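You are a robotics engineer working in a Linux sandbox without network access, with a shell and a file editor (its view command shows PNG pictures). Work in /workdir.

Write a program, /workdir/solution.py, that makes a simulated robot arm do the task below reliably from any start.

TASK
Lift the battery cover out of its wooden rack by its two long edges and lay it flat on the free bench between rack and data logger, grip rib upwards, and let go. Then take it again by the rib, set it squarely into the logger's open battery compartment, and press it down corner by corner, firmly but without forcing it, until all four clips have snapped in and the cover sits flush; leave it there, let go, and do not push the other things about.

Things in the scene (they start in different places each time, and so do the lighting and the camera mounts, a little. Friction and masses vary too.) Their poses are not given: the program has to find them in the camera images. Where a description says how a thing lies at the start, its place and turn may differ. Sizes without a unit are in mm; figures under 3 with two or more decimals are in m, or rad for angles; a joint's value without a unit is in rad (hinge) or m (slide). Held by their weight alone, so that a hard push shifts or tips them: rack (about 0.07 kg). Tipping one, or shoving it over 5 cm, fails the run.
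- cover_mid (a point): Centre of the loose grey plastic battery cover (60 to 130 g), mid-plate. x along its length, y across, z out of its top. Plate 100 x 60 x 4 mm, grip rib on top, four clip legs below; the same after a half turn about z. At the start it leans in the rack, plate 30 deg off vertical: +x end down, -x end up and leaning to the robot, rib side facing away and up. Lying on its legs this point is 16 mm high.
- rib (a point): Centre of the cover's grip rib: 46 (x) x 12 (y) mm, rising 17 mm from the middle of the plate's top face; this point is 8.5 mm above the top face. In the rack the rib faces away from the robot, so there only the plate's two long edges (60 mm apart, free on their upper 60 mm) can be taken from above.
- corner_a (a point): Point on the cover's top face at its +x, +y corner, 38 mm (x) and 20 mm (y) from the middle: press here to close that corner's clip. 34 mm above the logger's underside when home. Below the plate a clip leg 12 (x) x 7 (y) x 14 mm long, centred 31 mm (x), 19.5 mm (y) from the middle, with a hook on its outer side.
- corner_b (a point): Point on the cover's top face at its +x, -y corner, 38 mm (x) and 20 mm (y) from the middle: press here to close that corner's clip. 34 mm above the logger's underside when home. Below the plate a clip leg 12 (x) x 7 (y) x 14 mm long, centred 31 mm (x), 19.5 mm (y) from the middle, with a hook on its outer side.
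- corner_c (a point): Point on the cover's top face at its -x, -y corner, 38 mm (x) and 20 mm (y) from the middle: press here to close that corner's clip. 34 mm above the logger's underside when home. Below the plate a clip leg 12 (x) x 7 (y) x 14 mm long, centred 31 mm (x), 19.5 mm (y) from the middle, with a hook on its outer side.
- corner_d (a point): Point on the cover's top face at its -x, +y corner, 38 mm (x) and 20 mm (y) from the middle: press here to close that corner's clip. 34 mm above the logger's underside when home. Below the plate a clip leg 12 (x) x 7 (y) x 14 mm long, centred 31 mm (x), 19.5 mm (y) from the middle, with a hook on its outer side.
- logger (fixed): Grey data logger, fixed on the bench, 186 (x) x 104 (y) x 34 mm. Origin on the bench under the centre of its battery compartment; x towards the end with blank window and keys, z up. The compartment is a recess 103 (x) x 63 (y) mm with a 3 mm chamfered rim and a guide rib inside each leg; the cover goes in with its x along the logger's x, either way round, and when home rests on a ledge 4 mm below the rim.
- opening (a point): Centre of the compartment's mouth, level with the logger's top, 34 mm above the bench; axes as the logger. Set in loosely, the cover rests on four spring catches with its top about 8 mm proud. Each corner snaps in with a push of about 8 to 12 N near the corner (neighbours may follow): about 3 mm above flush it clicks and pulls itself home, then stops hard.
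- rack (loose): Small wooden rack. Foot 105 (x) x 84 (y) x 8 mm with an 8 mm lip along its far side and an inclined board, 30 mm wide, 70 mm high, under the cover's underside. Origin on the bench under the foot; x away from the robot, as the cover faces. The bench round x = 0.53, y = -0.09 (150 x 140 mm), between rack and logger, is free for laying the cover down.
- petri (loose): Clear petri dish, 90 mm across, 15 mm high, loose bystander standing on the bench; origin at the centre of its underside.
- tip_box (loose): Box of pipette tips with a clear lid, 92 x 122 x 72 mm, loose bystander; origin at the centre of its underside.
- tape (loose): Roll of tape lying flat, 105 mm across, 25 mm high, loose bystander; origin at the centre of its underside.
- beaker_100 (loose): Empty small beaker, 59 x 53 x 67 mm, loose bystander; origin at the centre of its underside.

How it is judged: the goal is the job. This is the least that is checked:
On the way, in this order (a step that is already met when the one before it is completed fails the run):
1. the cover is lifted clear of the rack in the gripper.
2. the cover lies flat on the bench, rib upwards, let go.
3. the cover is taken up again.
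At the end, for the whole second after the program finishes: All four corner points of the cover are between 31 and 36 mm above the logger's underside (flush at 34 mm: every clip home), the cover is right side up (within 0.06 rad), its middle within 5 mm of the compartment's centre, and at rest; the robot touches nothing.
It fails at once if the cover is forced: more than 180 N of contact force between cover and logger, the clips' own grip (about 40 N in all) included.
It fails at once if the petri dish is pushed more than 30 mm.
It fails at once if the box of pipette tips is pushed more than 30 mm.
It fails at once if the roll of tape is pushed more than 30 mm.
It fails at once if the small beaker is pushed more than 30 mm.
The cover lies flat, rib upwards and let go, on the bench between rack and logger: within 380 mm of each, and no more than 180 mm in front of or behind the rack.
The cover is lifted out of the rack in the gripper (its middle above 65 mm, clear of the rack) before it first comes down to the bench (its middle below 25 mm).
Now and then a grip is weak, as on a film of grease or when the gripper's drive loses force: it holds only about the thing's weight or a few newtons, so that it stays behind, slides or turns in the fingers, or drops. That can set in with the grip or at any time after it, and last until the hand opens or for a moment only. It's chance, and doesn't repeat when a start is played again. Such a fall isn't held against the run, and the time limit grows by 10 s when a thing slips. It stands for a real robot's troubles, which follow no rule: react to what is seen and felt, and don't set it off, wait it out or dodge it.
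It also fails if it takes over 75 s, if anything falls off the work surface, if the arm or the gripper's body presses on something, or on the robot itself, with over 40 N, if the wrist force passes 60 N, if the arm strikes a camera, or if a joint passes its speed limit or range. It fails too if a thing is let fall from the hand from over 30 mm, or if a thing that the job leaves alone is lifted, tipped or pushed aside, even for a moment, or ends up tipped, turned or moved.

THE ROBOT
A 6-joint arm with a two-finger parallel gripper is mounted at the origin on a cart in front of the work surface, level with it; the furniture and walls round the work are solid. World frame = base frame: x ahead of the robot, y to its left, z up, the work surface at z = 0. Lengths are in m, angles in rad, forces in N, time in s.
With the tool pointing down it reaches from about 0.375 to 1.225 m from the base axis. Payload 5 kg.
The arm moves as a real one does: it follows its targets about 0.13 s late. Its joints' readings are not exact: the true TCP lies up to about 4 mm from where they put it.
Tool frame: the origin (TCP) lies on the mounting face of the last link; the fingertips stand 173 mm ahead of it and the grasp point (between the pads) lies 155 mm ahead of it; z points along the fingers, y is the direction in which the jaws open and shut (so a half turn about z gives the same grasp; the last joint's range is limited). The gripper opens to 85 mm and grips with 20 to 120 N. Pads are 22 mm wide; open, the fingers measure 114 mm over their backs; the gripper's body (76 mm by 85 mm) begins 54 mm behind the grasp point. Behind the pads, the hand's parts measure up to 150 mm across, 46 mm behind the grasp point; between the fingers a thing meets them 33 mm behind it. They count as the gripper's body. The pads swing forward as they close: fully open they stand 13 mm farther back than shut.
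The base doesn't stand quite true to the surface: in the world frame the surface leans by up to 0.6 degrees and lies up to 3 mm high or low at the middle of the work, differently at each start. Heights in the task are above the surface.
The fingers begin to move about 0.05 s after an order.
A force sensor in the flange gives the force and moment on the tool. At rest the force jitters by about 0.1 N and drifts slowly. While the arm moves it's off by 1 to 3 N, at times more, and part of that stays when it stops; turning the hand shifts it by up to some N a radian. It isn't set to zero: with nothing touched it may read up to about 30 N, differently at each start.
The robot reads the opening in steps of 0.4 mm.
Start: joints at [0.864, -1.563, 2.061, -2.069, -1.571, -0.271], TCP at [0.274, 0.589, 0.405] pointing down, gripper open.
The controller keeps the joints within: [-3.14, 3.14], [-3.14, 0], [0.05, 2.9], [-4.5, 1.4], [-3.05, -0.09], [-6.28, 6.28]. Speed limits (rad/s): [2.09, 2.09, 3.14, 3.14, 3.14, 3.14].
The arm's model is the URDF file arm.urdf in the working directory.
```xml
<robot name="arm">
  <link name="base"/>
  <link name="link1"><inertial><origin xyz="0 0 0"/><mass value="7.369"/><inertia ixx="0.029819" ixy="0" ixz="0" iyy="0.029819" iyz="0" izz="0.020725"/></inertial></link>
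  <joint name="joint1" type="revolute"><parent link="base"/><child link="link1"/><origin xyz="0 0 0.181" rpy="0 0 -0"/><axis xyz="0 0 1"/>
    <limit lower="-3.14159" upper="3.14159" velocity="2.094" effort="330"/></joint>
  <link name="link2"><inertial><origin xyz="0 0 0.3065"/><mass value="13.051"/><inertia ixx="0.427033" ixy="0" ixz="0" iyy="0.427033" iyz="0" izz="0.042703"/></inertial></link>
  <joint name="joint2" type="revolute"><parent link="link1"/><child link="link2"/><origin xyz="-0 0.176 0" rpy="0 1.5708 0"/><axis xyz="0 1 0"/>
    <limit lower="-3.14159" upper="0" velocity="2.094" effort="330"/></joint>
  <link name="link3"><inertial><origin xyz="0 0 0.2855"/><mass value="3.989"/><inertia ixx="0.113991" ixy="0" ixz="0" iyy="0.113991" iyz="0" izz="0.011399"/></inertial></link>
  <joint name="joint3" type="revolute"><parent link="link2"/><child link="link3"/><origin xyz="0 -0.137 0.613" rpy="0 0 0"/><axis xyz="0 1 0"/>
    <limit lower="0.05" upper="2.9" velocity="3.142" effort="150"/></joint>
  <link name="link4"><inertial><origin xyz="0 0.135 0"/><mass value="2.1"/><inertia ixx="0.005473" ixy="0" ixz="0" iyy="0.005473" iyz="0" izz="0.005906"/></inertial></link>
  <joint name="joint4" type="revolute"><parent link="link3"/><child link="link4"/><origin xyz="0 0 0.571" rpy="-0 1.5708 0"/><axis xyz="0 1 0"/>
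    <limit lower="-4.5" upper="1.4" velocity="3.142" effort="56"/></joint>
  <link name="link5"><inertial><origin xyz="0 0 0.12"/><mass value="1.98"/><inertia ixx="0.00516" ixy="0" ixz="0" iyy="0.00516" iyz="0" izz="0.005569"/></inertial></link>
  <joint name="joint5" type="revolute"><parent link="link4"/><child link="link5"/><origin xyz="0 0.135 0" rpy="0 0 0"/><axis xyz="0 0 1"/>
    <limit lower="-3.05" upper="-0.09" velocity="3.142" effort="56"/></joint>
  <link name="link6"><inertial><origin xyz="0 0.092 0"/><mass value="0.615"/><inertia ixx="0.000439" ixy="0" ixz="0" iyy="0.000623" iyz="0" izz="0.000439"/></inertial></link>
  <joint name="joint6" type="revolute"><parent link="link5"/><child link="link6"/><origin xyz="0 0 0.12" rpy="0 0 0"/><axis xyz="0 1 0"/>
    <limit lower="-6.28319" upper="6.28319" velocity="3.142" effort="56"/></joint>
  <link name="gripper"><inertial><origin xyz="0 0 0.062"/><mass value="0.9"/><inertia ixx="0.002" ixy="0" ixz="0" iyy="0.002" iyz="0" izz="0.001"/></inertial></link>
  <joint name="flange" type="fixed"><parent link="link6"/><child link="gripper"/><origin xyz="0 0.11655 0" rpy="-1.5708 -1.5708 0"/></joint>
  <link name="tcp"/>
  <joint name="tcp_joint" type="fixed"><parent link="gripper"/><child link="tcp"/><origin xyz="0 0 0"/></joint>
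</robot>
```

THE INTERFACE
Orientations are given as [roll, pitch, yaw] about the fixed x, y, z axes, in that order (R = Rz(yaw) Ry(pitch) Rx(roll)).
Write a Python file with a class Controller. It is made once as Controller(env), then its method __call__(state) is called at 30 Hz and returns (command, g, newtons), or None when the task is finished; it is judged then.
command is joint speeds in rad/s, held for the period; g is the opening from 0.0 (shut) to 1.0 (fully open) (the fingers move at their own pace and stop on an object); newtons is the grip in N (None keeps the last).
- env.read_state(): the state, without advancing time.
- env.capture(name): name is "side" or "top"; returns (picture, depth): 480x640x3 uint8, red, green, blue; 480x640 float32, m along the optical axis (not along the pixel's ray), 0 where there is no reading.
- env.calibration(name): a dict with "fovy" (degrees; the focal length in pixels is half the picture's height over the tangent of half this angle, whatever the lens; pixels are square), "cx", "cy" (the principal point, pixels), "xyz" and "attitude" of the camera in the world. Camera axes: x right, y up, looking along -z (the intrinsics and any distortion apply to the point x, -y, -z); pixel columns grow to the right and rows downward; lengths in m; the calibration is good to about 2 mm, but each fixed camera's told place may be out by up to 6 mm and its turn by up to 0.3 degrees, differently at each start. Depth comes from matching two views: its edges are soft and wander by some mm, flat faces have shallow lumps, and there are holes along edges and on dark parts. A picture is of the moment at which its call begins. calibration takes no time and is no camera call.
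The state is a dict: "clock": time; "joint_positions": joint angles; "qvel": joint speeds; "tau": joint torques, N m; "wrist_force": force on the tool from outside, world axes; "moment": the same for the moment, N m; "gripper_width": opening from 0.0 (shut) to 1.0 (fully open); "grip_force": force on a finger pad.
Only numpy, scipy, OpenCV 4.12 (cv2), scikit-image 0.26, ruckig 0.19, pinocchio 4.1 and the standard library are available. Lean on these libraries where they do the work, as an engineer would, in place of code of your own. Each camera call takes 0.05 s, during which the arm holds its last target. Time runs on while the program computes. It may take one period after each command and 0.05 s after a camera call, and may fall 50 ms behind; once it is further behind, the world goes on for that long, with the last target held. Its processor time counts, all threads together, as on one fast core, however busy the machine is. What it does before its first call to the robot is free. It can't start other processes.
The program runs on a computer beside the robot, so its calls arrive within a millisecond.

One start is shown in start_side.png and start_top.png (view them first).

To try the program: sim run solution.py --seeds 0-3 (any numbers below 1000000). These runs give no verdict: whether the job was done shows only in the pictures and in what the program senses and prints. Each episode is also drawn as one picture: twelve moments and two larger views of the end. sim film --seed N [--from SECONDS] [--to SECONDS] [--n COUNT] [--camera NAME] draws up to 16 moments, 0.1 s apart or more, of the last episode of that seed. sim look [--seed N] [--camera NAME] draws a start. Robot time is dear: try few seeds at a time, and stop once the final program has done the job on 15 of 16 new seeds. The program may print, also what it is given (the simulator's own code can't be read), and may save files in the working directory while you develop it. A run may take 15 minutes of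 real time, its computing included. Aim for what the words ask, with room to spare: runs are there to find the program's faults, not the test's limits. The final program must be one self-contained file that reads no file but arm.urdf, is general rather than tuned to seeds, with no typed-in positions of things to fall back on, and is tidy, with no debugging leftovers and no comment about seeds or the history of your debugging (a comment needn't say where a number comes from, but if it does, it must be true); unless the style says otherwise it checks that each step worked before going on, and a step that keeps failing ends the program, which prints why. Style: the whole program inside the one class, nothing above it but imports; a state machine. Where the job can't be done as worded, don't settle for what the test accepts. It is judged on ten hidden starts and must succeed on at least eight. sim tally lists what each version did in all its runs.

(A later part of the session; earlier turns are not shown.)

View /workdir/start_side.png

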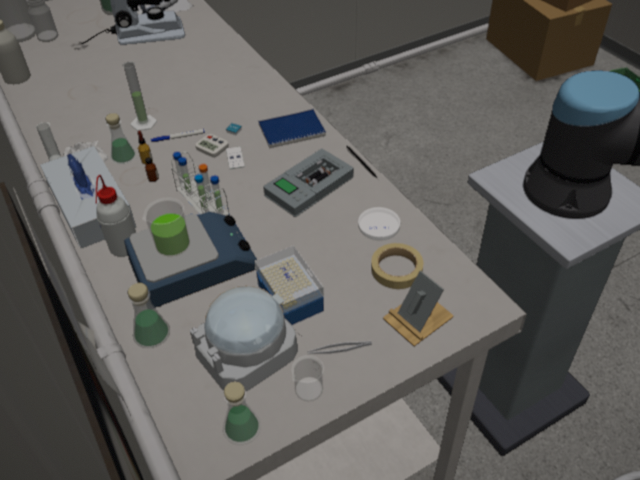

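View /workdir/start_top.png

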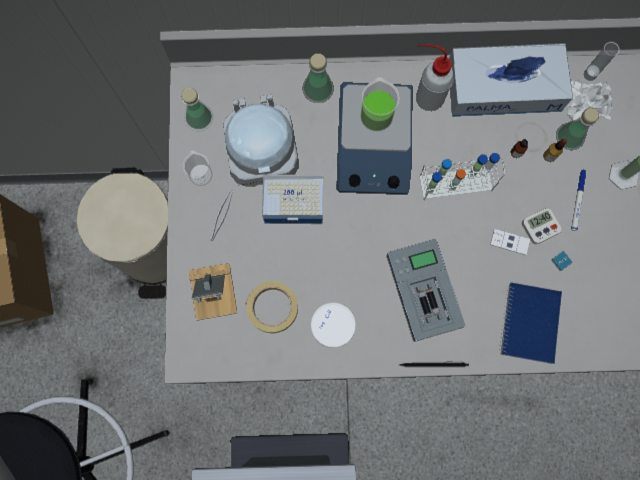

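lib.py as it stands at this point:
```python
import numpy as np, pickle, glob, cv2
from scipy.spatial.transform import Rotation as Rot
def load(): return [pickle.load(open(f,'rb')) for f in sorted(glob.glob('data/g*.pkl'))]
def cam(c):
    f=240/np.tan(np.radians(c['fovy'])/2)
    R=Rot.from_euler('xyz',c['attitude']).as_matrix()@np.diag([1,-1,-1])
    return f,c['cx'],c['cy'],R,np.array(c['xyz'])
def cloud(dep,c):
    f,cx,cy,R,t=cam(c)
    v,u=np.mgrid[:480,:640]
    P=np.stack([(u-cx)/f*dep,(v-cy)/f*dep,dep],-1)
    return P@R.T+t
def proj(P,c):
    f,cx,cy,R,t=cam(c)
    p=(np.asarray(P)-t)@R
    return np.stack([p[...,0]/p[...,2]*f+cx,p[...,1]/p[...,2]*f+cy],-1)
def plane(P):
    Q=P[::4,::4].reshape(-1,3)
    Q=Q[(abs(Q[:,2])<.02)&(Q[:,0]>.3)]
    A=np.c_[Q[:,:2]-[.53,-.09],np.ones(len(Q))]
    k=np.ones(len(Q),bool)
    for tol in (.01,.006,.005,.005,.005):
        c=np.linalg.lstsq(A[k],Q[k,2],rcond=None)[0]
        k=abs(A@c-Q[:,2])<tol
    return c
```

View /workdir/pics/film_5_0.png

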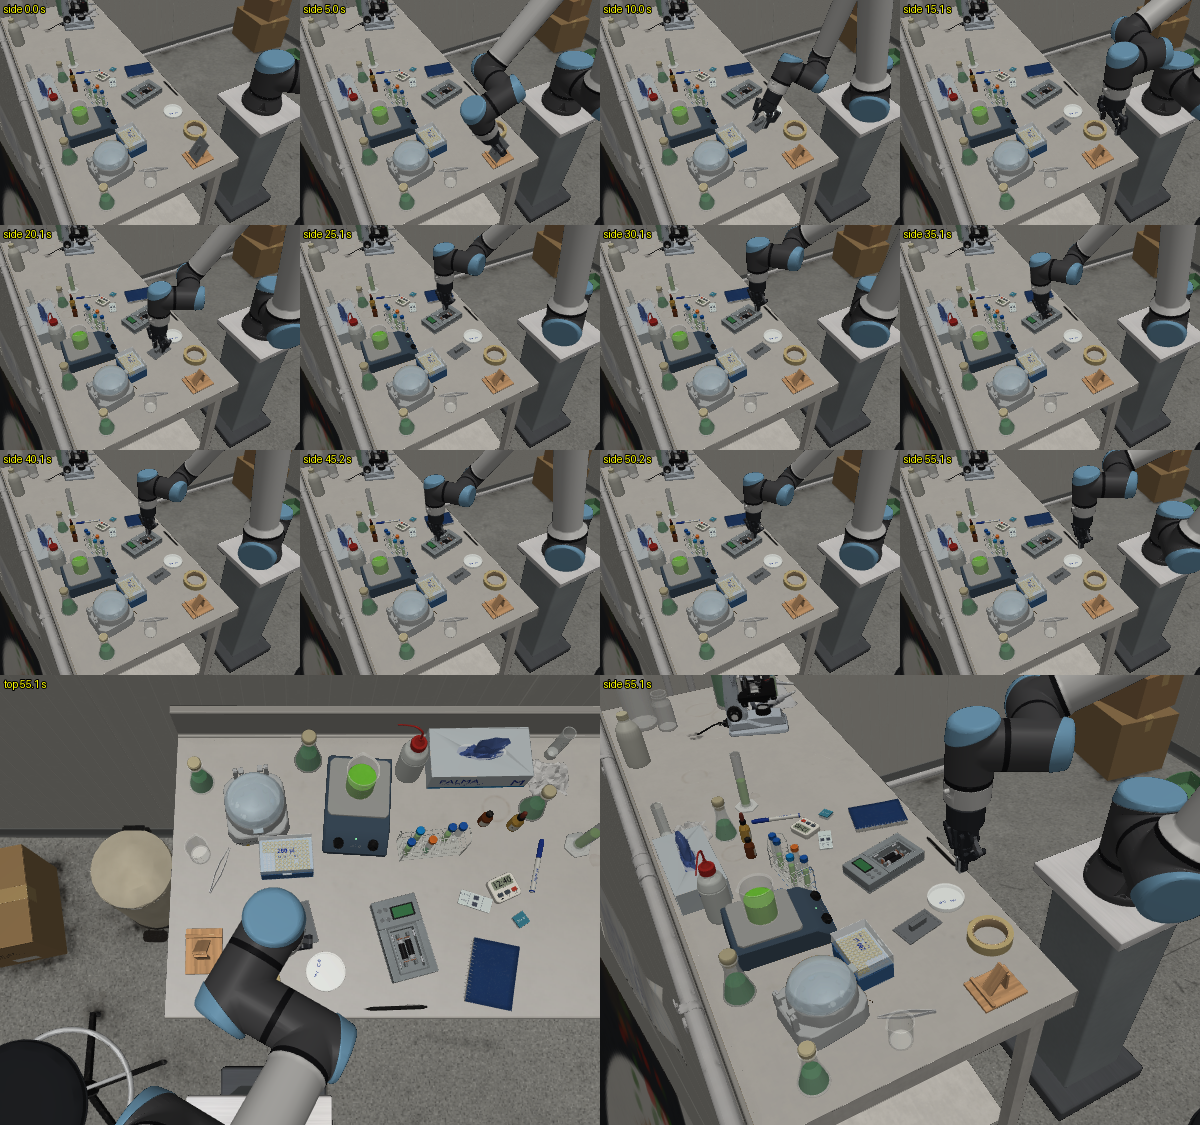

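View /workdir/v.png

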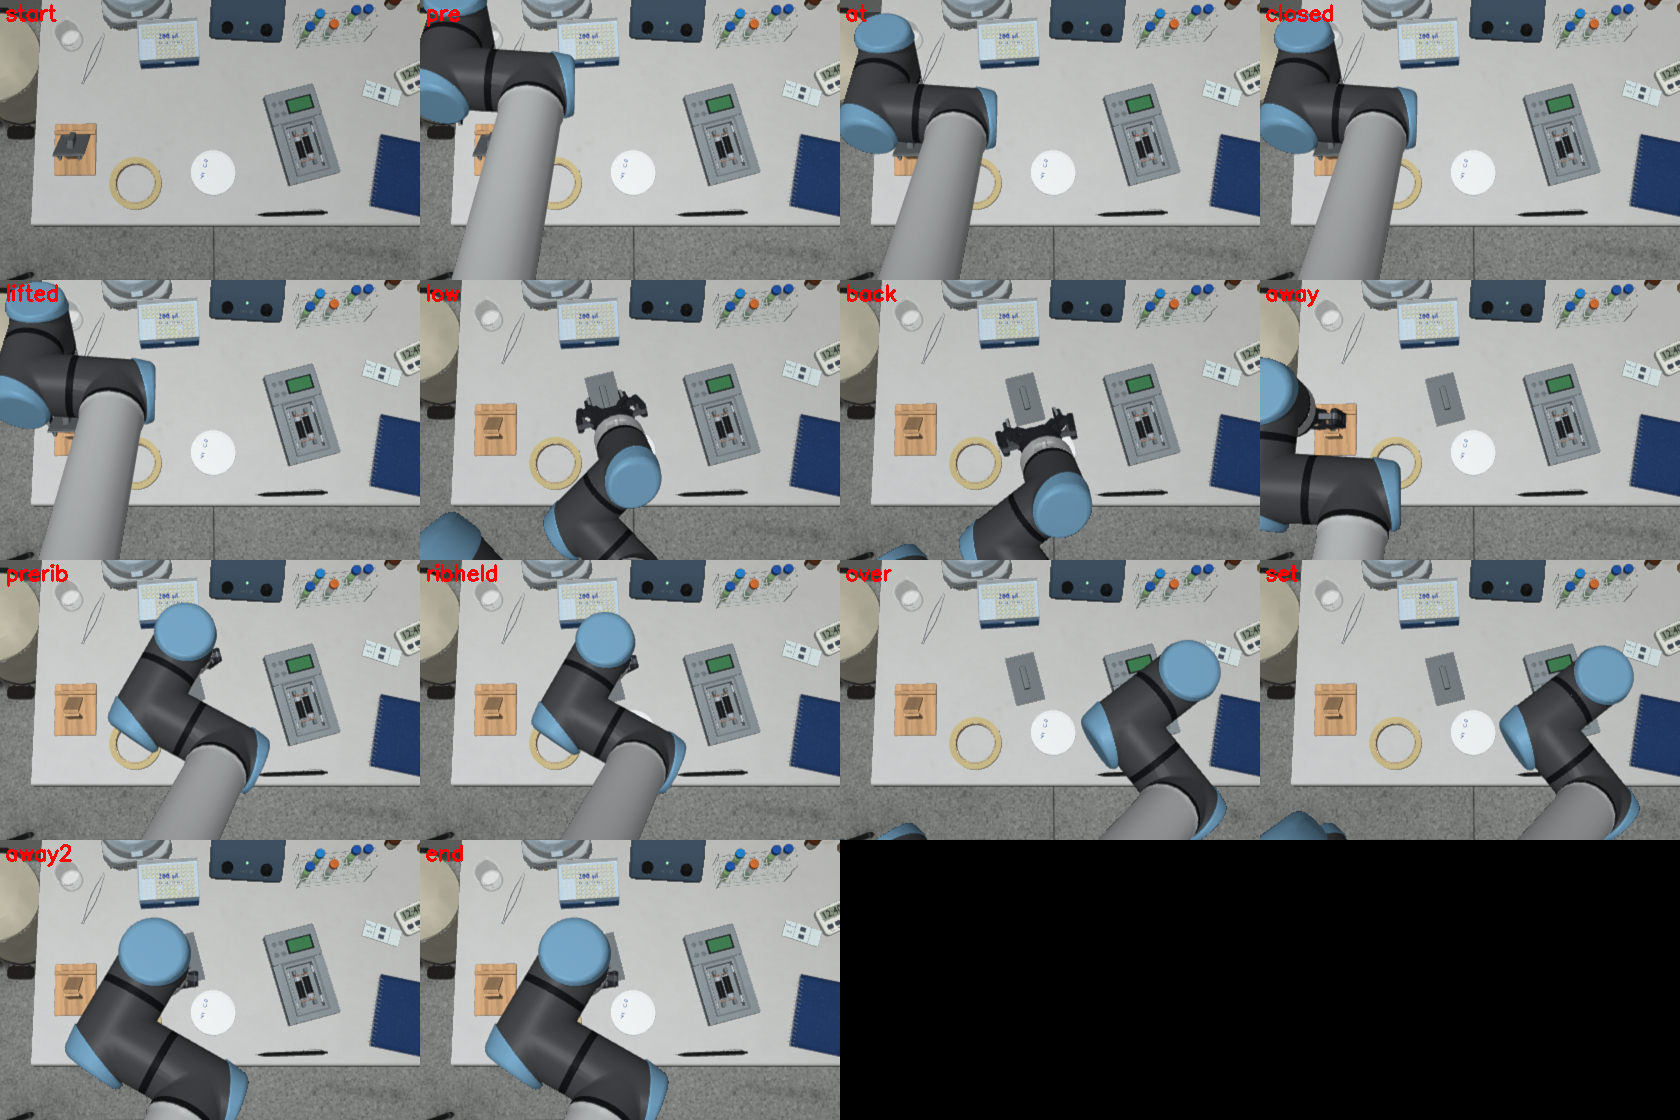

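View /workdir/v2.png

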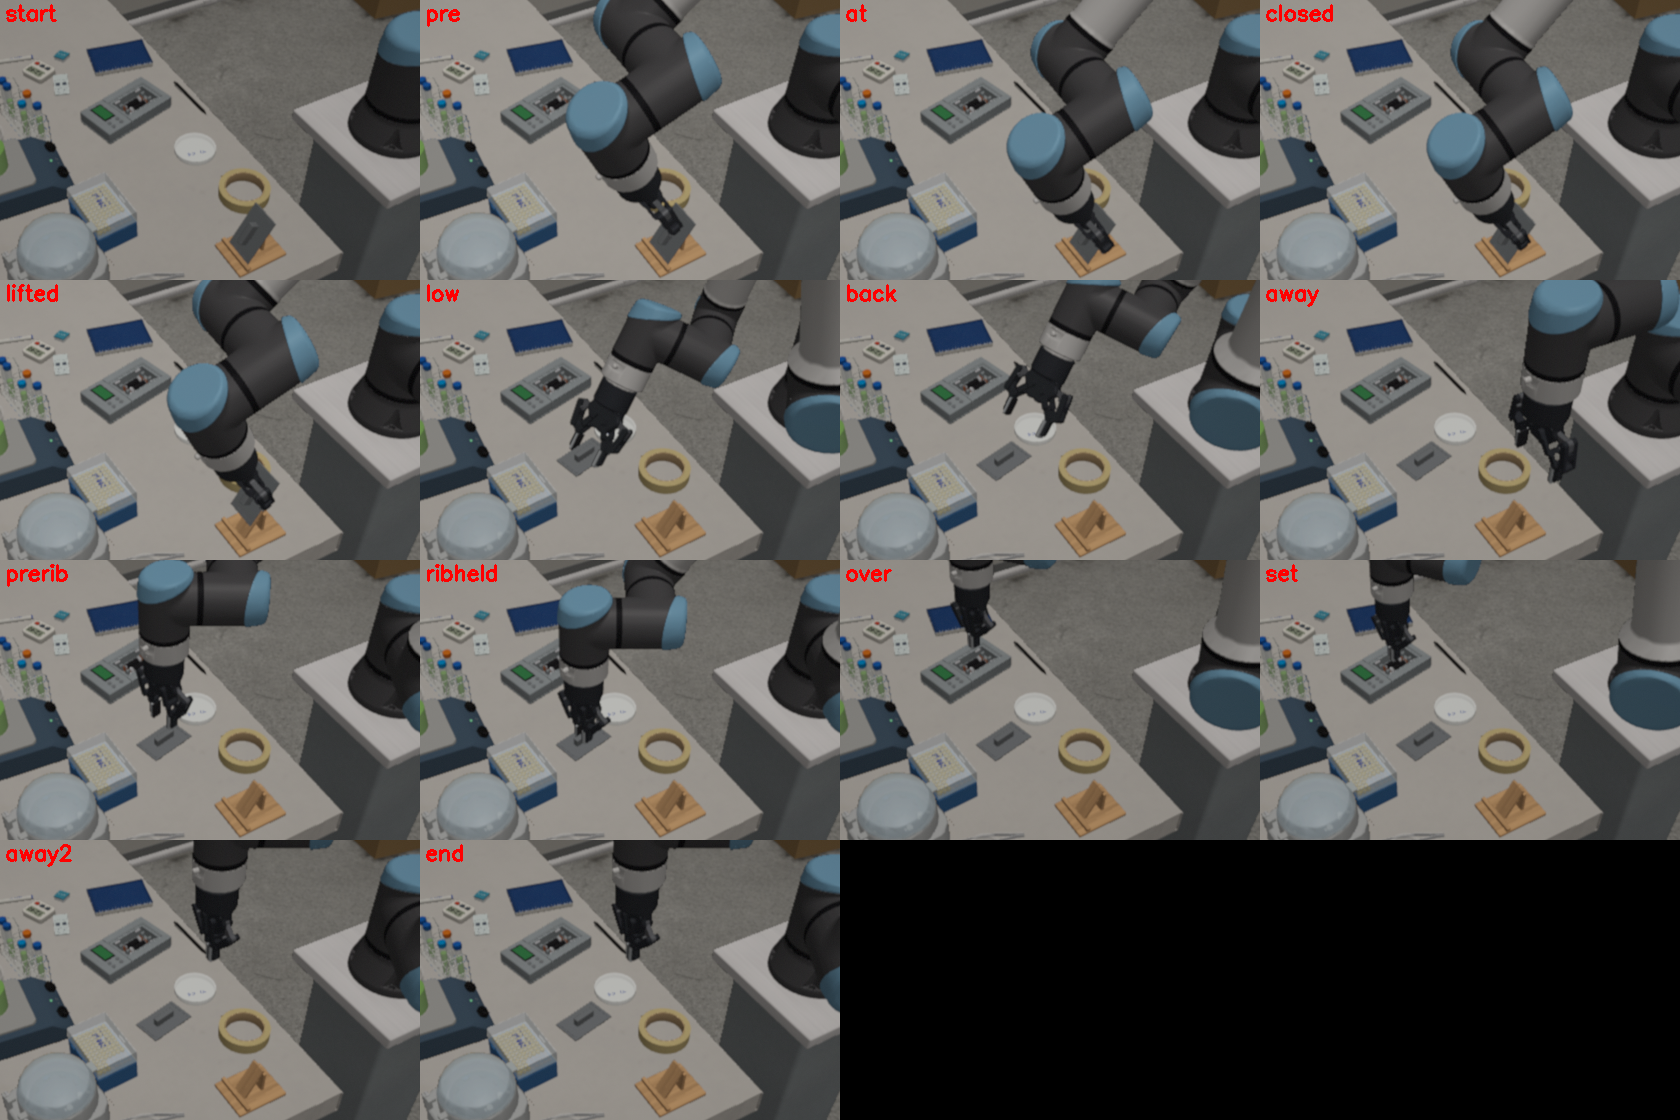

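```bash
cd /workdir; cat > v5.py <<'E'
from lib import *
import sys
np.set_printoptions(suppress=True,linewidth=200,precision=2)
d=pickle.load(open(sorted(glob.glob('data/e*.pkl'))[-1],'rb'))
for a,b,k in [(4.0,7.5,3),(10.3,12.2,1),(19.9,23.5,2),(35.2,36.4,1)]:
    for tag,st,C,M in [l for l in d['log'] if a<l[1]['clock']<b][::k]:
        print(tag,'%.2f'%st['clock'],C[:3,3]*1e3,(M-C)[:3,3]*1e3,st['wrist_force'],st['moment'],'%.1f %.1f'%(st['gripper_width']*85,st['grip_force']))
    print()
E
python3 v5.py
```

```text
approach 4.02 [474.12 130.68  60.36] [0.02 0.   0.06] [  5.78   2.1  -11.06] [-0.02 -1.19 -0.09] 85.2 0.0
close 4.22 [474.12 130.68  60.36] [ 0.01 -0.    0.01] [  6.35   2.13 -10.78] [-0.03 -1.2  -0.08] 85.2 0.0
close 4.32 [474.12 130.68  60.36] [0.02 0.   0.01] [  6.14   2.26 -11.  ] [-0.02 -1.2  -0.09] 75.3 0.0
close 4.42 [474.12 130.68  60.36] [ 0.01 -0.01  0.  ] [  6.32   1.97 -10.29] [ 0.08 -1.15 -0.15] 61.1 0.6
close 4.52 [474.12 130.68  60.36] [0.2  0.02 0.2 ] [ 5.2   2.62 -4.51] [ 0.16 -0.19 -0.18] 58.3 41.4
close 4.62 [474.12 130.68  60.36] [0.21 0.02 0.21] [ 5.25  2.36 -4.67] [ 0.16 -0.23 -0.18] 58.3 41.5
close 4.72 [474.12 130.68  60.36] [0.2  0.02 0.21] [ 5.42  2.71 -4.55] [ 0.16 -0.23 -0.18] 58.3 41.5
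close 4.82 [474.12 130.68  60.36] [0.2  0.03 0.21] [ 5.41  2.65 -4.61] [ 0.16 -0.23 -0.18] 58.3 41.5
close 4.92 [474.12 130.68  60.36] [0.2  0.03 0.2 ] [ 5.58  2.8  -4.39] [ 0.16 -0.23 -0.17] 58.3 41.5
close 5.02 [474.12 130.68  60.36] [0.2  0.03 0.21] [ 5.26  2.51 -4.39] [ 0.16 -0.23 -0.18] 58.3 41.5
close 5.12 [474.12 130.68  60.36] [0.2  0.02 0.21] [ 5.35  2.56 -4.46] [ 0.16 -0.23 -0.18] 58.3 41.5
lift 5.32 [474.12 130.68  60.39] [0.21 0.02 0.19] [ 5.23  2.5  -4.44] [ 0.17 -0.23 -0.18] 58.3 41.5
lift 5.42 [474.12 130.68  62.34] [ 0.14  0.02 -1.6 ] [ 6.34  2.4  -9.82] [ 0.07 -1.06 -0.13] 58.3 42.4
lift 5.52 [474.12 130.68  69.65] [-0.16  0.   -6.95] [  5.67   1.36 -12.77] [-0.03 -1.4  -0.08] 57.9 42.9
lift 5.62 [474.12 130.68  79.55] [ -0.2    0.01 -10.66] [  5.6    2.33 -12.72] [-0.02 -1.36 -0.08] 57.9 43.0
lift 5.72 [474.12 130.68  89.55] [ -0.09   0.   -11.73] [  6.59   1.27 -12.45] [-0.03 -1.37 -0.09] 57.9 43.0
lift 5.82 [474.12 130.68  99.55] [ -0.02   0.   -11.97] [  6.27   1.74 -12.41] [-0.03 -1.34 -0.09] 57.9 43.0
lift 5.92 [474.12 130.68 109.07] [  0.01   0.   -11.55] [  6.61   1.45 -12.14] [-0.04 -1.34 -0.08] 57.9 43.0
lift 6.02 [474.12 130.68 114.54] [ 0.09  0.   -7.84] [  5.95   2.39 -11.91] [-0.03 -1.31 -0.09] 57.9 43.0
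lift 6.12 [474.12 130.68 115.36] [ 0.17  0.   -2.79] [  6.     2.21 -12.21] [-0.03 -1.31 -0.09] 57.9 43.0
lift 6.22 [474.12 130.68 115.36] [ 0.09  0.01 -0.68] [  6.2    1.5  -12.32] [-0.04 -1.34 -0.09] 57.9 43.0
lift 6.32 [474.12 130.68 115.36] [ 0.01  0.01 -0.18] [  6.24   1.8  -12.75] [-0.03 -1.36 -0.08] 57.9 43.0
carry 6.42 [474.12 130.68 115.36] [-0.03  0.01 -0.08] [  6.27   2.07 -12.89] [-0.03 -1.35 -0.09] 57.9 43.0
carry 6.62 [474.25 130.1  115.35] [-0.17  0.54 -0.04] [  6.32   2.4  -12.64] [-0.01 -1.36 -0.09] 57.9 43.0
carry 6.72 [475.14 126.08 115.25] [-0.82  3.69  0.03] [  6.44   2.39 -12.48] [ 0.05 -1.36 -0.12] 57.9 43.0
carry 6.82 [477.22 116.64 115.02] [-2.04  9.27  0.08] [  6.54   2.78 -12.85] [ 0.09 -1.32 -0.14] 57.9 42.9
carry 6.92 [480.45 102.03 114.67] [-3.18 15.29  0.21] [  5.4    3.21 -11.52] [ 0.1  -1.22 -0.14] 57.9 42.9
carry 7.02 [484.23  84.9  114.26] [-3.92 19.14  0.21] [  6.32   2.65 -11.4 ] [ 0.04 -1.06 -0.11] 57.9 43.0
carry 7.12 [488.06  67.54 113.84] [-4.17 20.42  0.16] [  6.15   3.31 -10.61] [-0.02 -0.86 -0.09] 57.9 43.0
carry 7.22 [491.89  50.19 113.42] [-4.24 20.74  0.1 ] [  6.13   3.32 -11.11] [-0.04 -0.64 -0.08] 57.9 43.0
carry 7.32 [495.72  32.83 113.  ] [-4.24 20.81  0.08] [  7.06   3.1  -10.34] [-0.08 -0.42 -0.07] 57.9 43.0
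carry 7.42 [499.55  15.48 112.58] [-4.24 20.83  0.03] [ 5.46  3.   -9.78] [-0.11 -0.2  -0.06] 57.9 43.0

lay 10.32 [523.22 -91.75  28.79] [-0.04  0.03  1.38] [ 5.78  2.37 -7.19] [-0.37  1.29 -0.03] 57.9 43.0
lay 10.35 [523.22 -91.75  28.39] [-0.04  0.02  1.38] [ 5.83  2.42 -7.29] [-0.37  1.29 -0.03] 57.9 43.0
lay 10.38 [523.22 -91.75  27.99] [-0.05  0.04  1.37] [ 5.59  2.77 -7.2 ] [-0.37  1.29 -0.03] 57.9 43.0
lay 10.42 [523.22 -91.75  27.59] [-0.04  0.02  1.38] [ 5.65  2.88 -6.82] [-0.37  1.29 -0.02] 57.9 43.0
lay 10.45 [523.22 -91.75  27.19] [-0.04  0.03  1.38] [ 5.72  3.18 -7.44] [-0.36  1.29 -0.02] 57.9 43.0
lay 10.48 [523.22 -91.75  26.79] [-0.05  0.03  1.38] [ 6.1   3.02 -7.16] [-0.36  1.29 -0.02] 57.9 43.0
lay 10.52 [523.22 -91.75  26.39] [-0.05  0.04  1.37] [ 5.78  3.   -7.29] [-0.37  1.29 -0.02] 57.9 43.0
lay 10.55 [523.22 -91.75  25.99] [-0.05  0.03  1.37] [ 5.93  3.01 -7.07] [-0.37  1.3  -0.02] 57.9 43.0
lay 10.58 [523.22 -91.75  25.59] [-0.05  0.03  1.37] [ 5.78  2.81 -7.09] [-0.37  1.3  -0.02] 57.9 43.0
lay 10.62 [523.22 -91.75  25.19] [-0.04  0.03  1.38] [ 5.84  2.73 -6.98] [-0.37  1.29 -0.02] 57.9 43.0
lay 10.65 [523.22 -91.75  24.79] [-0.04  0.03  1.38] [ 6.08  2.72 -6.83] [-0.37  1.29 -0.02] 57.9 43.0
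lay 10.68 [523.22 -91.75  24.39] [-0.04  0.03  1.38] [ 6.21  2.83 -6.79] [-0.37  1.29 -0.03] 57.9 43.0
lay 10.72 [523.22 -91.75  23.99] [-0.05  0.03  1.38] [ 5.85  2.7  -6.55] [-0.36  1.28 -0.03] 57.9 43.0
lay 10.75 [523.22 -91.75  23.59] [-0.05  0.03  1.38] [ 5.44  2.76 -6.89] [-0.36  1.3  -0.02] 57.9 43.0
lay 10.78 [523.22 -91.75  23.19] [-0.05  0.03  1.38] [ 5.41  2.49 -6.95] [-0.36  1.28 -0.02] 57.9 43.0
lay 10.82 [523.22 -91.75  22.79] [-0.05  0.03  1.38] [ 5.6   2.6  -7.09] [-0.36  1.29 -0.03] 57.9 43.0
lay 10.85 [523.22 -91.75  22.39] [-0.05  0.03  1.38] [ 5.55  2.79 -7.2 ] [-0.37  1.29 -0.02] 57.9 43.0
lay 10.88 [523.22 -91.75  21.99] [-0.05  0.03  1.38] [ 5.57  2.92 -6.53] [-0.36  1.28 -0.02] 57.9 43.0
lay 10.92 [523.22 -91.75  21.59] [-0.02  0.03  1.41] [ 6.33  3.17 -4.82] [-0.25  0.9   0.02] 57.9 43.2
lay 10.95 [523.22 -91.75  21.19] [ 0.06 -0.01  1.49] [3.72 3.71 3.65] [0.07 0.13 0.18] 57.9 44.0
lay 10.98 [523.22 -91.75  21.19] [ 0.25 -0.1   1.33] [ 2.89  4.07 10.52] [ 0.32 -0.69  0.27] 57.9 44.5
lay 11.02 [523.22 -91.75  21.19] [ 0.44 -0.2   1.23] [ 1.99  4.29 14.9 ] [ 0.52 -1.22  0.35] 57.9 44.9
lay 11.05 [523.22 -91.75  21.19] [ 0.6  -0.28  1.17] [ 1.59  4.71 17.7 ] [ 0.63 -1.53  0.41] 57.9 45.1
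lay 11.08 [523.22 -91.75  21.19] [ 0.7  -0.35  1.12] [ 1.06  4.49 18.95] [ 0.7  -1.71  0.44] 57.9 45.3
lay 11.12 [523.22 -91.75  21.19] [ 0.76 -0.38  1.09] [ 0.28  4.68 20.16] [ 0.75 -1.77  0.48] 57.9 45.4
lay 11.15 [523.22 -91.75  21.19] [ 0.8  -0.4   1.08] [ 0.17  4.92 20.67] [ 0.79 -1.81  0.52] 57.9 45.4
lay 11.18 [523.22 -91.75  21.19] [ 0.83 -0.41  1.08] [ 0.4   4.89 20.95] [ 0.79 -1.86  0.51] 57.9 45.4
lay 11.22 [523.22 -91.75  21.19] [ 0.84 -0.42  1.07] [-0.45  5.09 21.15] [ 0.82 -1.83  0.53] 57.9 45.5
lay 11.25 [523.22 -91.75  21.19] [ 0.85 -0.43  1.07] [ 0.56  4.72 21.01] [ 0.79 -1.92  0.49] 57.9 45.4
lay 11.28 [523.22 -91.75  21.19] [ 0.85 -0.43  1.06] [ 0.3   4.72 21.14] [ 0.81 -1.88  0.51] 57.9 45.4
lay 11.32 [523.22 -91.75  21.19] [ 0.86 -0.43  1.07] [-0.06  4.73 21.19] [ 0.81 -1.89  0.51] 57.9 45.5
open 11.35 [523.22 -91.75  21.19] [ 0.86 -0.43  1.06] [ 0.06  4.89 21.35] [ 0.81 -1.88  0.51] 57.9 45.5
open 11.38 [523.22 -91.75  21.19] [ 0.86 -0.43  1.06] [-0.13  4.76 21.35] [ 0.8  -1.88  0.51] 57.9 45.5
open 11.42 [523.22 -91.75  21.19] [ 0.83 -0.44  1.02] [ 7.32  1.46 -2.13] [-0.31  0.31 -0.13] 59.4 6.1
open 11.45 [523.22 -91.75  21.19] [ 0.42 -0.29  0.5 ] [ 5.36  2.63 -6.85] [-0.34  1.15 -0.02] 64.0 0.0
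open 11.48 [523.22 -91.75  21.19] [ 0.17 -0.13  0.22] [ 5.54  2.98 -6.83] [-0.32  1.14 -0.02] 68.5 0.0
open 11.52 [523.22 -91.75  21.19] [ 0.07 -0.05  0.1 ] [ 5.61  2.87 -6.37] [-0.32  1.13 -0.02] 73.1 0.0
open 11.55 [523.22 -91.75  21.19] [ 0.04 -0.03  0.06] [ 6.01  3.08 -6.21] [-0.33  1.11 -0.02] 77.7 0.0
open 11.58 [523.22 -91.75  21.19] [ 0.03 -0.02  0.04] [ 5.84  2.76 -6.37] [-0.33  1.12 -0.03] 82.0 0.0
open 11.62 [523.22 -91.75  21.19] [ 0.01 -0.    0.02] [ 5.61  2.85 -6.35] [-0.33  1.1  -0.03] 84.8 0.0
open 11.65 [523.22 -91.75  21.19] [ 0.01 -0.01  0.01] [ 5.71  3.07 -6.08] [-0.33  1.11 -0.02] 84.8 0.0
open 11.68 [523.22 -91.75  21.19] [ 0.01 -0.01  0.01] [ 5.85  3.04 -6.01] [-0.32  1.11 -0.02] 85.2 0.0
open 11.72 [523.22 -91.75  21.19] [0. 0. 0.] [ 5.61  2.92 -6.3 ] [-0.32  1.11 -0.02] 85.2 0.0
open 11.75 [523.22 -91.75  21.19] [ 0.01 -0.    0.  ] [ 5.84  2.66 -6.19] [-0.32  1.11 -0.02] 85.2 0.0
open 11.78 [523.22 -91.75  21.19] [0.01 0.   0.  ] [ 6.11  2.87 -6.23] [-0.31  1.11 -0.02] 85.2 0.0
open 11.82 [523.22 -91.75  21.19] [0.01 0.   0.  ] [ 5.95  2.74 -6.51] [-0.32  1.11 -0.02] 85.2 0.0
open 11.85 [523.22 -91.75  21.19] [ 0.01 -0.01  0.  ] [ 5.64  2.81 -6.14] [-0.32  1.1  -0.03] 85.2 0.0
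open 11.88 [523.22 -91.75  21.19] [ 0. -0. -0.] [ 5.63  2.84 -6.26] [-0.33  1.11 -0.02] 85.2 0.0
open 11.92 [523.22 -91.75  21.19] [ 0. -0.  0.] [ 5.85  2.77 -6.25] [-0.32  1.11 -0.02] 85.2 0.0
open 11.95 [523.22 -91.75  21.19] [0.01 0.   0.  ] [ 5.79  2.8  -6.49] [-0.33  1.12 -0.02] 85.2 0.0
open 11.98 [523.22 -91.75  21.19] [ 0. -0.  0.] [ 5.95  2.91 -6.14] [-0.32  1.11 -0.02] 85.2 0.0
open 12.02 [523.22 -91.75  21.19] [ 0.   -0.01  0.  ] [ 5.91  2.95 -6.37] [-0.32  1.11 -0.03] 85.2 0.0
open 12.05 [523.22 -91.75  21.19] [ 0.01 -0.    0.  ] [ 5.54  2.87 -6.25] [-0.32  1.11 -0.02] 85.2 0.0
open 12.08 [523.2  -91.75  21.21] [ 0.02  0.   -0.03] [ 5.69  2.76 -6.09] [-0.32  1.11 -0.03] 85.2 0.0
open 12.12 [523.08 -91.79  21.39] [ 0.14  0.02 -0.19] [ 5.98  2.94 -6.39] [-0.33  1.11 -0.02] 85.2 0.0
open 12.15 [522.76 -91.87  21.87] [ 0.44  0.06 -0.63] [ 6.04  2.83 -6.4 ] [-0.33  1.11 -0.03] 85.2 0.0
open 12.18 [522.13 -92.03  22.81] [ 0.96  0.22 -1.48] [ 5.98  3.03 -6.53] [-0.32  1.11 -0.02] 85.2 0.0

rib 19.93 [531.37 -90.3   38.59] [ 0.02 -0.    1.44] [ 6.28  3.2  -9.04] [-0.   -0.21 -0.06] 38.2 0.0
rib 20.00 [531.37 -90.3   37.79] [ 0.01 -0.    1.44] [ 6.5   3.21 -8.79] [ 0.01 -0.22 -0.06] 38.2 0.0
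rib 20.07 [531.37 -90.3   36.99] [ 0.01 -0.01  1.44] [ 6.71  3.12 -9.14] [ 0.01 -0.22 -0.06] 38.2 0.0
rib 20.13 [531.37 -90.3   36.19] [ 0.01 -0.    1.44] [ 6.42  3.09 -8.72] [ 0.01 -0.21 -0.06] 38.2 0.0
rib 20.20 [531.37 -90.3   35.39] [0.01 0.   1.44] [ 6.55  2.87 -8.66] [ 0.   -0.22 -0.06] 38.2 0.0
rib 20.27 [531.37 -90.3   34.59] [ 0.01 -0.    1.44] [ 6.47  2.91 -9.03] [-0.01 -0.21 -0.06] 38.2 0.0
rib 20.33 [531.37 -90.3   33.79] [0.01 0.   1.44] [ 6.48  2.94 -8.91] [-0.01 -0.22 -0.06] 38.2 0.0
rib 20.40 [531.37 -90.3   33.39] [ 0.46 -0.27  1.48] [ 1.23  4.55 15.57] [ 0.49  1.23 -0.06] 38.2 12.2
rib 20.47 [531.37 -90.3   33.39] [ 0.96 -0.54  1.38] [ 0.    4.85 22.56] [ 0.7   1.66 -0.06] 38.2 15.8
rib 20.53 [531.37 -90.3   33.39] [ 1.19 -0.67  1.36] [-0.04  5.27 24.6 ] [ 0.76  1.79 -0.06] 38.2 16.8
rib 20.60 [531.37 -90.3   33.39] [ 1.28 -0.71  1.35] [-0.15  5.12 25.21] [ 0.78  1.83 -0.06] 38.2 17.1
rib 20.67 [531.37 -90.3   33.39] [ 1.3  -0.72  1.35] [-0.89  5.61 26.06] [ 0.85  2.01 -0.06] 38.2 17.6
rib 20.73 [531.37 -90.3   33.39] [ 1.3  -0.71  1.34] [-1.1   5.79 26.21] [ 0.87  2.03 -0.06] 38.2 17.6
rib 20.80 [531.37 -90.3   33.42] [ 1.3  -0.72  1.32] [-0.93  5.45 26.17] [ 0.87  2.04 -0.05] 38.2 17.6
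rib 20.87 [531.37 -90.3   34.22] [ 1.31 -0.72  0.56] [ 0.55  5.09 22.17] [ 0.68  1.56 -0.06] 38.2 15.7
rib 20.93 [531.37 -90.3   36.37] [ 1.15 -0.63 -1.34] [ 8.57  1.85 -3.69] [-0.24 -0.71 -0.06] 38.2 2.8
rib 21.00 [531.37 -90.3   38.64] [ 0.29 -0.17 -3.08] [ 5.88  2.95 -9.36] [ 0.02 -0.19 -0.06] 38.2 0.0
rib 21.07 [531.37 -90.3   39.67] [ 0.02 -0.02 -2.59] [ 6.51  2.76 -9.05] [-0.   -0.21 -0.06] 38.2 0.0
rib 21.13 [531.37 -90.3   39.73] [ 0.05 -0.02 -1.22] [ 6.48  3.24 -9.03] [-0.01 -0.21 -0.06] 38.2 0.0
rib 21.20 [531.37 -90.3   39.73] [ 0.06 -0.02 -0.46] [ 6.4   3.11 -8.82] [-0.   -0.21 -0.06] 36.7 0.0
rib 21.27 [531.37 -90.3   39.73] [ 0.06 -0.02 -0.15] [ 6.52  3.22 -9.02] [-0.   -0.22 -0.06] 27.6 0.0
rib 21.33 [531.37 -90.3   39.73] [ 0.04 -0.02 -0.04] [ 6.73  3.12 -9.16] [ 0.01 -0.22 -0.06] 17.7 0.0
rib 21.40 [531.37 -90.3   39.73] [ 0.17 -0.08  0.13] [ 6.8   3.67 -7.34] [ 0.1  -0.27 -0.07] 11.0 41.3
rib 21.47 [531.37 -90.3   39.73] [ 0.17 -0.08  0.13] [ 6.69  3.08 -7.84] [-0.02 -0.36 -0.07] 11.0 41.3
rib 21.53 [531.37 -90.3   39.73] [ 0.17 -0.07  0.12] [ 6.9   3.38 -7.55] [-0.02 -0.37 -0.07] 11.0 41.3
rib 21.60 [531.37 -90.3   39.73] [ 0.16 -0.08  0.13] [ 7.14  2.98 -7.49] [-0.02 -0.37 -0.06] 11.0 41.3
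rib 21.67 [531.37 -90.3   39.73] [ 0.06 -0.03  0.05] [ 6.59  3.34 -9.78] [-0.01 -0.25 -0.06] 11.7 5.6
rib 21.73 [531.37 -90.3   39.73] [ 0.03 -0.02  0.02] [ 6.6   3.31 -9.3 ] [-0.01 -0.26 -0.06] 12.0 3.1
rib 21.80 [531.37 -90.3   39.73] [ 0.04 -0.02  0.03] [ 6.66  3.2  -9.13] [-0.01 -0.26 -0.06] 12.0 2.8
rib 21.87 [531.37 -90.3   39.73] [ 0.03 -0.01  0.02] [ 6.73  3.28 -8.91] [-0.   -0.26 -0.05] 12.0 2.7
carry2 21.93 [531.37 -90.3   39.73] [ 0.03 -0.    0.02] [ 6.59  3.28 -8.98] [ 0.   -0.26 -0.06] 12.0 2.7
carry2 22.10 [531.37 -90.3   39.98] [ 0.02 -0.01 -0.22] [ 6.47  3.23 -9.12] [-0.03 -0.27 -0.06] 12.0 2.7
carry2 22.17 [531.37 -90.3   41.71] [-0.03  0.01 -1.79] [ 6.37  3.04 -9.77] [-0.07 -0.24 -0.07] 12.0 2.7
carry2 22.23 [531.37 -90.3   46.34] [-0.07  0.01 -5.38] [ 5.91  2.98 -9.75] [-0.07 -0.23 -0.06] 12.0 2.6
carry2 22.30 [531.37 -90.3   54.03] [ -0.16   0.04 -10.15] [  6.7    3.39 -10.45] [-0.07 -0.24 -0.07] 12.0 2.3
carry2 22.37 [531.37 -90.3   63.4 ] [ -0.19   0.04 -14.09] [  6.29   4.19 -10.24] [-0.05 -0.23 -0.06] 12.0 1.7
carry2 22.43 [531.37 -90.3   72.97] [ -0.1    0.02 -16.05] [ 6.44  3.74 -9.56] [-0.01 -0.21 -0.07] 8.5 0.0
carry2 22.50 [531.37 -90.3   81.27] [  0.    -0.02 -15.6 ] [ 6.14  2.97 -8.95] [-0.   -0.23 -0.06] 0.4 0.0
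carry2 22.57 [531.37 -90.3   86.83] [  0.13  -0.07 -12.57] [ 6.14  2.96 -8.13] [-0.01 -0.22 -0.06] 0.0 0.0
carry2 22.63 [531.37 -90.3   89.22] [ 0.24 -0.11 -7.91] [ 5.71  2.44 -8.47] [-0.01 -0.22 -0.07] 0.0 0.0
carry2 22.70 [531.37 -90.3   89.73] [ 0.28 -0.11 -3.8 ] [ 6.48  3.29 -8.49] [-0.01 -0.23 -0.06] 0.0 0.0
carry2 22.77 [531.37 -90.33  89.74] [ 0.24 -0.07 -1.45] [ 6.32  3.   -8.46] [ 0.   -0.22 -0.06] 0.0 0.0
carry2 22.83 [531.18 -91.11  89.74] [ 0.32  0.7  -0.51] [ 6.79  3.74 -8.89] [ 0.03 -0.22 -0.06] 0.0 0.0
carry2 22.90 [530.48 -94.06  89.74] [ 0.83  3.17 -0.16] [ 6.58  3.94 -9.12] [ 0.07 -0.24 -0.06] 0.0 0.0
carry2 22.97 [ 529.   -100.28   89.74] [ 1.83  7.55 -0.05] [ 5.96  3.61 -9.37] [ 0.11 -0.25 -0.07] 0.0 0.0
carry2 23.03 [ 526.69 -109.97   89.74] [ 3.1  13.03 -0.02] [ 6.08  4.27 -8.99] [ 0.13 -0.25 -0.07] 0.0 0.0
carry2 23.10 [ 523.59 -122.98   89.74] [ 4.5  18.82 -0.01] [ 6.04  5.18 -8.87] [ 0.16 -0.26 -0.06] 0.0 0.0
carry2 23.17 [ 519.95 -138.28   89.74] [ 5.74 23.73 -0.  ] [ 5.73  4.85 -9.21] [ 0.14 -0.25 -0.07] 0.0 0.0
carry2 23.23 [ 516.1  -154.45   89.74] [ 6.56 26.82  0.  ] [ 6.18  4.37 -8.87] [ 0.09 -0.23 -0.07] 0.0 0.0
carry2 23.30 [ 512.25 -170.66   89.74] [ 6.98 28.19  0.01] [ 6.55  3.56 -8.12] [ 0.05 -0.24 -0.06] 0.0 0.0
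carry2 23.37 [ 508.39 -186.88   89.74] [ 7.17 28.72  0.02] [ 6.97  4.18 -8.38] [ 0.02 -0.21 -0.06] 0.0 0.0
carry2 23.43 [ 504.53 -203.09   89.74] [ 7.25 28.92  0.02] [ 6.37  3.6  -8.12] [ 0.01 -0.22 -0.06] 0.0 0.0

press0 35.22 [ 505.98 -301.69   51.52] [0.  0.  1.2] [ 6.17  3.03 -9.1 ] [-0.01 -0.21 -0.06] 0.0 0.0
press0 35.25 [ 505.98 -301.69   51.18] [ 0.  -0.   1.2] [ 6.11  2.83 -8.41] [-0.01 -0.21 -0.06] 0.0 0.0
press0 35.28 [ 505.98 -301.69   50.85] [0.01 0.   1.2 ] [ 5.99  3.23 -8.83] [-0.   -0.21 -0.06] 0.0 0.0
press0 35.32 [ 505.98 -301.69   50.52] [ 0.01 -0.01  1.2 ] [ 6.2   2.98 -8.86] [ 0.   -0.21 -0.06] 0.0 0.0
press0 35.35 [ 505.98 -301.69   50.18] [ 0.01 -0.    1.2 ] [ 6.48  2.9  -8.36] [-0.01 -0.22 -0.06] 0.0 0.0
press0 35.38 [ 505.98 -301.69   49.85] [ 0.01 -0.01  1.2 ] [ 6.57  2.98 -8.68] [ 0.   -0.21 -0.06] 0.0 0.0
press0 35.42 [ 505.98 -301.69   49.52] [ 0.   -0.01  1.2 ] [ 6.22  2.75 -9.04] [-0.02 -0.22 -0.06] 0.0 0.0
press0 35.45 [ 505.98 -301.69   49.18] [0.01 0.   1.2 ] [ 6.12  2.86 -8.88] [-0.01 -0.22 -0.06] 0.0 0.0
press0 35.48 [ 505.98 -301.69   48.85] [ 0.01 -0.    1.2 ] [ 6.23  2.78 -8.95] [-0.01 -0.22 -0.06] 0.0 0.0
press0 35.52 [ 505.98 -301.69   48.52] [0.   0.   1.19] [ 6.35  2.8  -8.87] [-0.01 -0.21 -0.07] 0.0 0.0
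press0 35.55 [ 505.98 -301.69   48.18] [0.01 0.01 1.19] [ 6.31  2.75 -8.7 ] [-0.   -0.21 -0.06] 0.0 0.0
press0 35.58 [ 505.98 -301.69   47.85] [ 0.02 -0.01  1.21] [ 6.62  2.53 -8.71] [-0.01 -0.22 -0.06] 0.0 0.0
press0 35.62 [ 505.98 -301.69   47.52] [0.01 0.   1.2 ] [ 6.2   2.85 -8.9 ] [-0.01 -0.21 -0.06] 0.0 0.0
press0 35.65 [ 505.98 -301.69   47.18] [ 0.01 -0.01  1.2 ] [ 5.61  3.51 -3.76] [ 0.15 -0.07 -0.06] -0.0 3.0
press0 35.68 [ 505.98 -301.69   46.85] [ 0.09 -0.11  1.35] [0.69 7.41 7.54] [ 1.4   1.33 -0.01] -0.0 8.4
press0 35.72 [ 505.98 -301.69   46.52] [ 0.16 -0.18  1.53] [-3.53 10.98 17.68] [2.41 2.44 0.03] -0.0 13.3
press0 35.75 [ 505.98 -301.69   46.52] [ 0.2  -0.24  1.39] [-7.22 13.94 26.72] [3.33 3.47 0.07] -0.0 17.9
press0 35.78 [ 505.98 -301.69   46.52] [ 0.25 -0.3   1.3 ] [-10.12  16.19  33.79] [4.05 4.29 0.08] -0.0 21.3
press0 35.82 [ 505.98 -301.69   46.52] [ 0.28 -0.33  1.25] [-12.31  17.84  37.72] [4.49 4.8  0.11] -0.0 23.3
press0 35.85 [ 505.98 -301.69   46.52] [ 0.3  -0.34  1.22] [-13.22  18.55  39.89] [4.73 5.1  0.12] -0.0 24.3
press0 35.88 [ 505.98 -301.69   46.52] [ 0.3  -0.35  1.21] [-13.98  18.79  40.91] [4.85 5.24 0.12] -0.0 24.8
press0 35.92 [ 505.98 -301.69   46.52] [ 0.31 -0.35  1.2 ] [-14.26  19.29  41.53] [4.91 5.33 0.12] -0.0 25.0
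press0 35.95 [ 505.98 -301.69   46.52] [ 0.32 -0.36  1.2 ] [-14.22  19.39  41.77] [4.94 5.37 0.13] -0.0 25.2
press0 35.98 [ 505.98 -301.69   46.52] [ 0.31 -0.35  1.18] [-14.3   19.41  41.85] [4.95 5.39 0.12] -0.0 25.2
press0 36.02 [ 505.98 -301.69   46.52] [ 0.32 -0.36  1.2 ] [-14.55  19.2   41.71] [4.96 5.4  0.13] -0.0 25.2
press0 36.05 [ 505.98 -301.69   46.52] [ 0.31 -0.36  1.19] [-14.32  19.13  41.74] [4.96 5.41 0.13] -0.0 25.2
press0 36.08 [ 505.98 -301.69   46.52] [ 0.32 -0.37  1.21] [-14.42  19.32  42.1 ] [4.96 5.41 0.12] -0.0 25.2
press0 36.12 [ 505.98 -301.69   46.52] [ 0.31 -0.36  1.19] [-14.39  19.36  41.94] [4.96 5.41 0.12] -0.0 25.2
press0 36.15 [ 505.98 -301.69   46.55] [ 0.32 -0.36  1.16] [-14.65  19.32  42.01] [4.96 5.41 0.12] -0.0 25.2
press0 36.18 [ 505.98 -301.69   46.76] [ 0.31 -0.35  0.95] [-14.25  19.07  41.47] [4.94 5.38 0.13] -0.0 25.1
press0 36.22 [ 505.98 -301.69   47.35] [ 0.31 -0.35  0.4 ] [-13.66  18.68  39.69] [4.78 5.18 0.12] -0.0 24.1
press0 36.25 [ 505.98 -301.69   48.49] [ 0.28 -0.3  -0.64] [-11.14  16.96  33.24] [4.24 4.56 0.1 ] -0.0 21.0
press0 36.28 [ 505.98 -301.69   50.37] [ 0.2  -0.22 -2.31] [-6.36 13.   18.91] [3.07 3.2  0.05] -0.0 14.0
press0 36.32 [ 505.98 -301.69   53.11] [ 0.1  -0.08 -4.63] [ 3.18  5.58 -5.66] [ 0.79  0.61 -0.04] -0.0 1.9
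press0 36.35 [ 505.98 -301.69   56.59] [-0.03  0.05 -7.28] [  5.53   2.25 -10.01] [ 0.   -0.2  -0.05] 0.0 0.0
press0 36.38 [ 505.98 -301.69   60.63] [-0.1   0.1  -9.77] [  5.85   2.86 -10.64] [-0.01 -0.2  -0.06] 0.0 0.0
```

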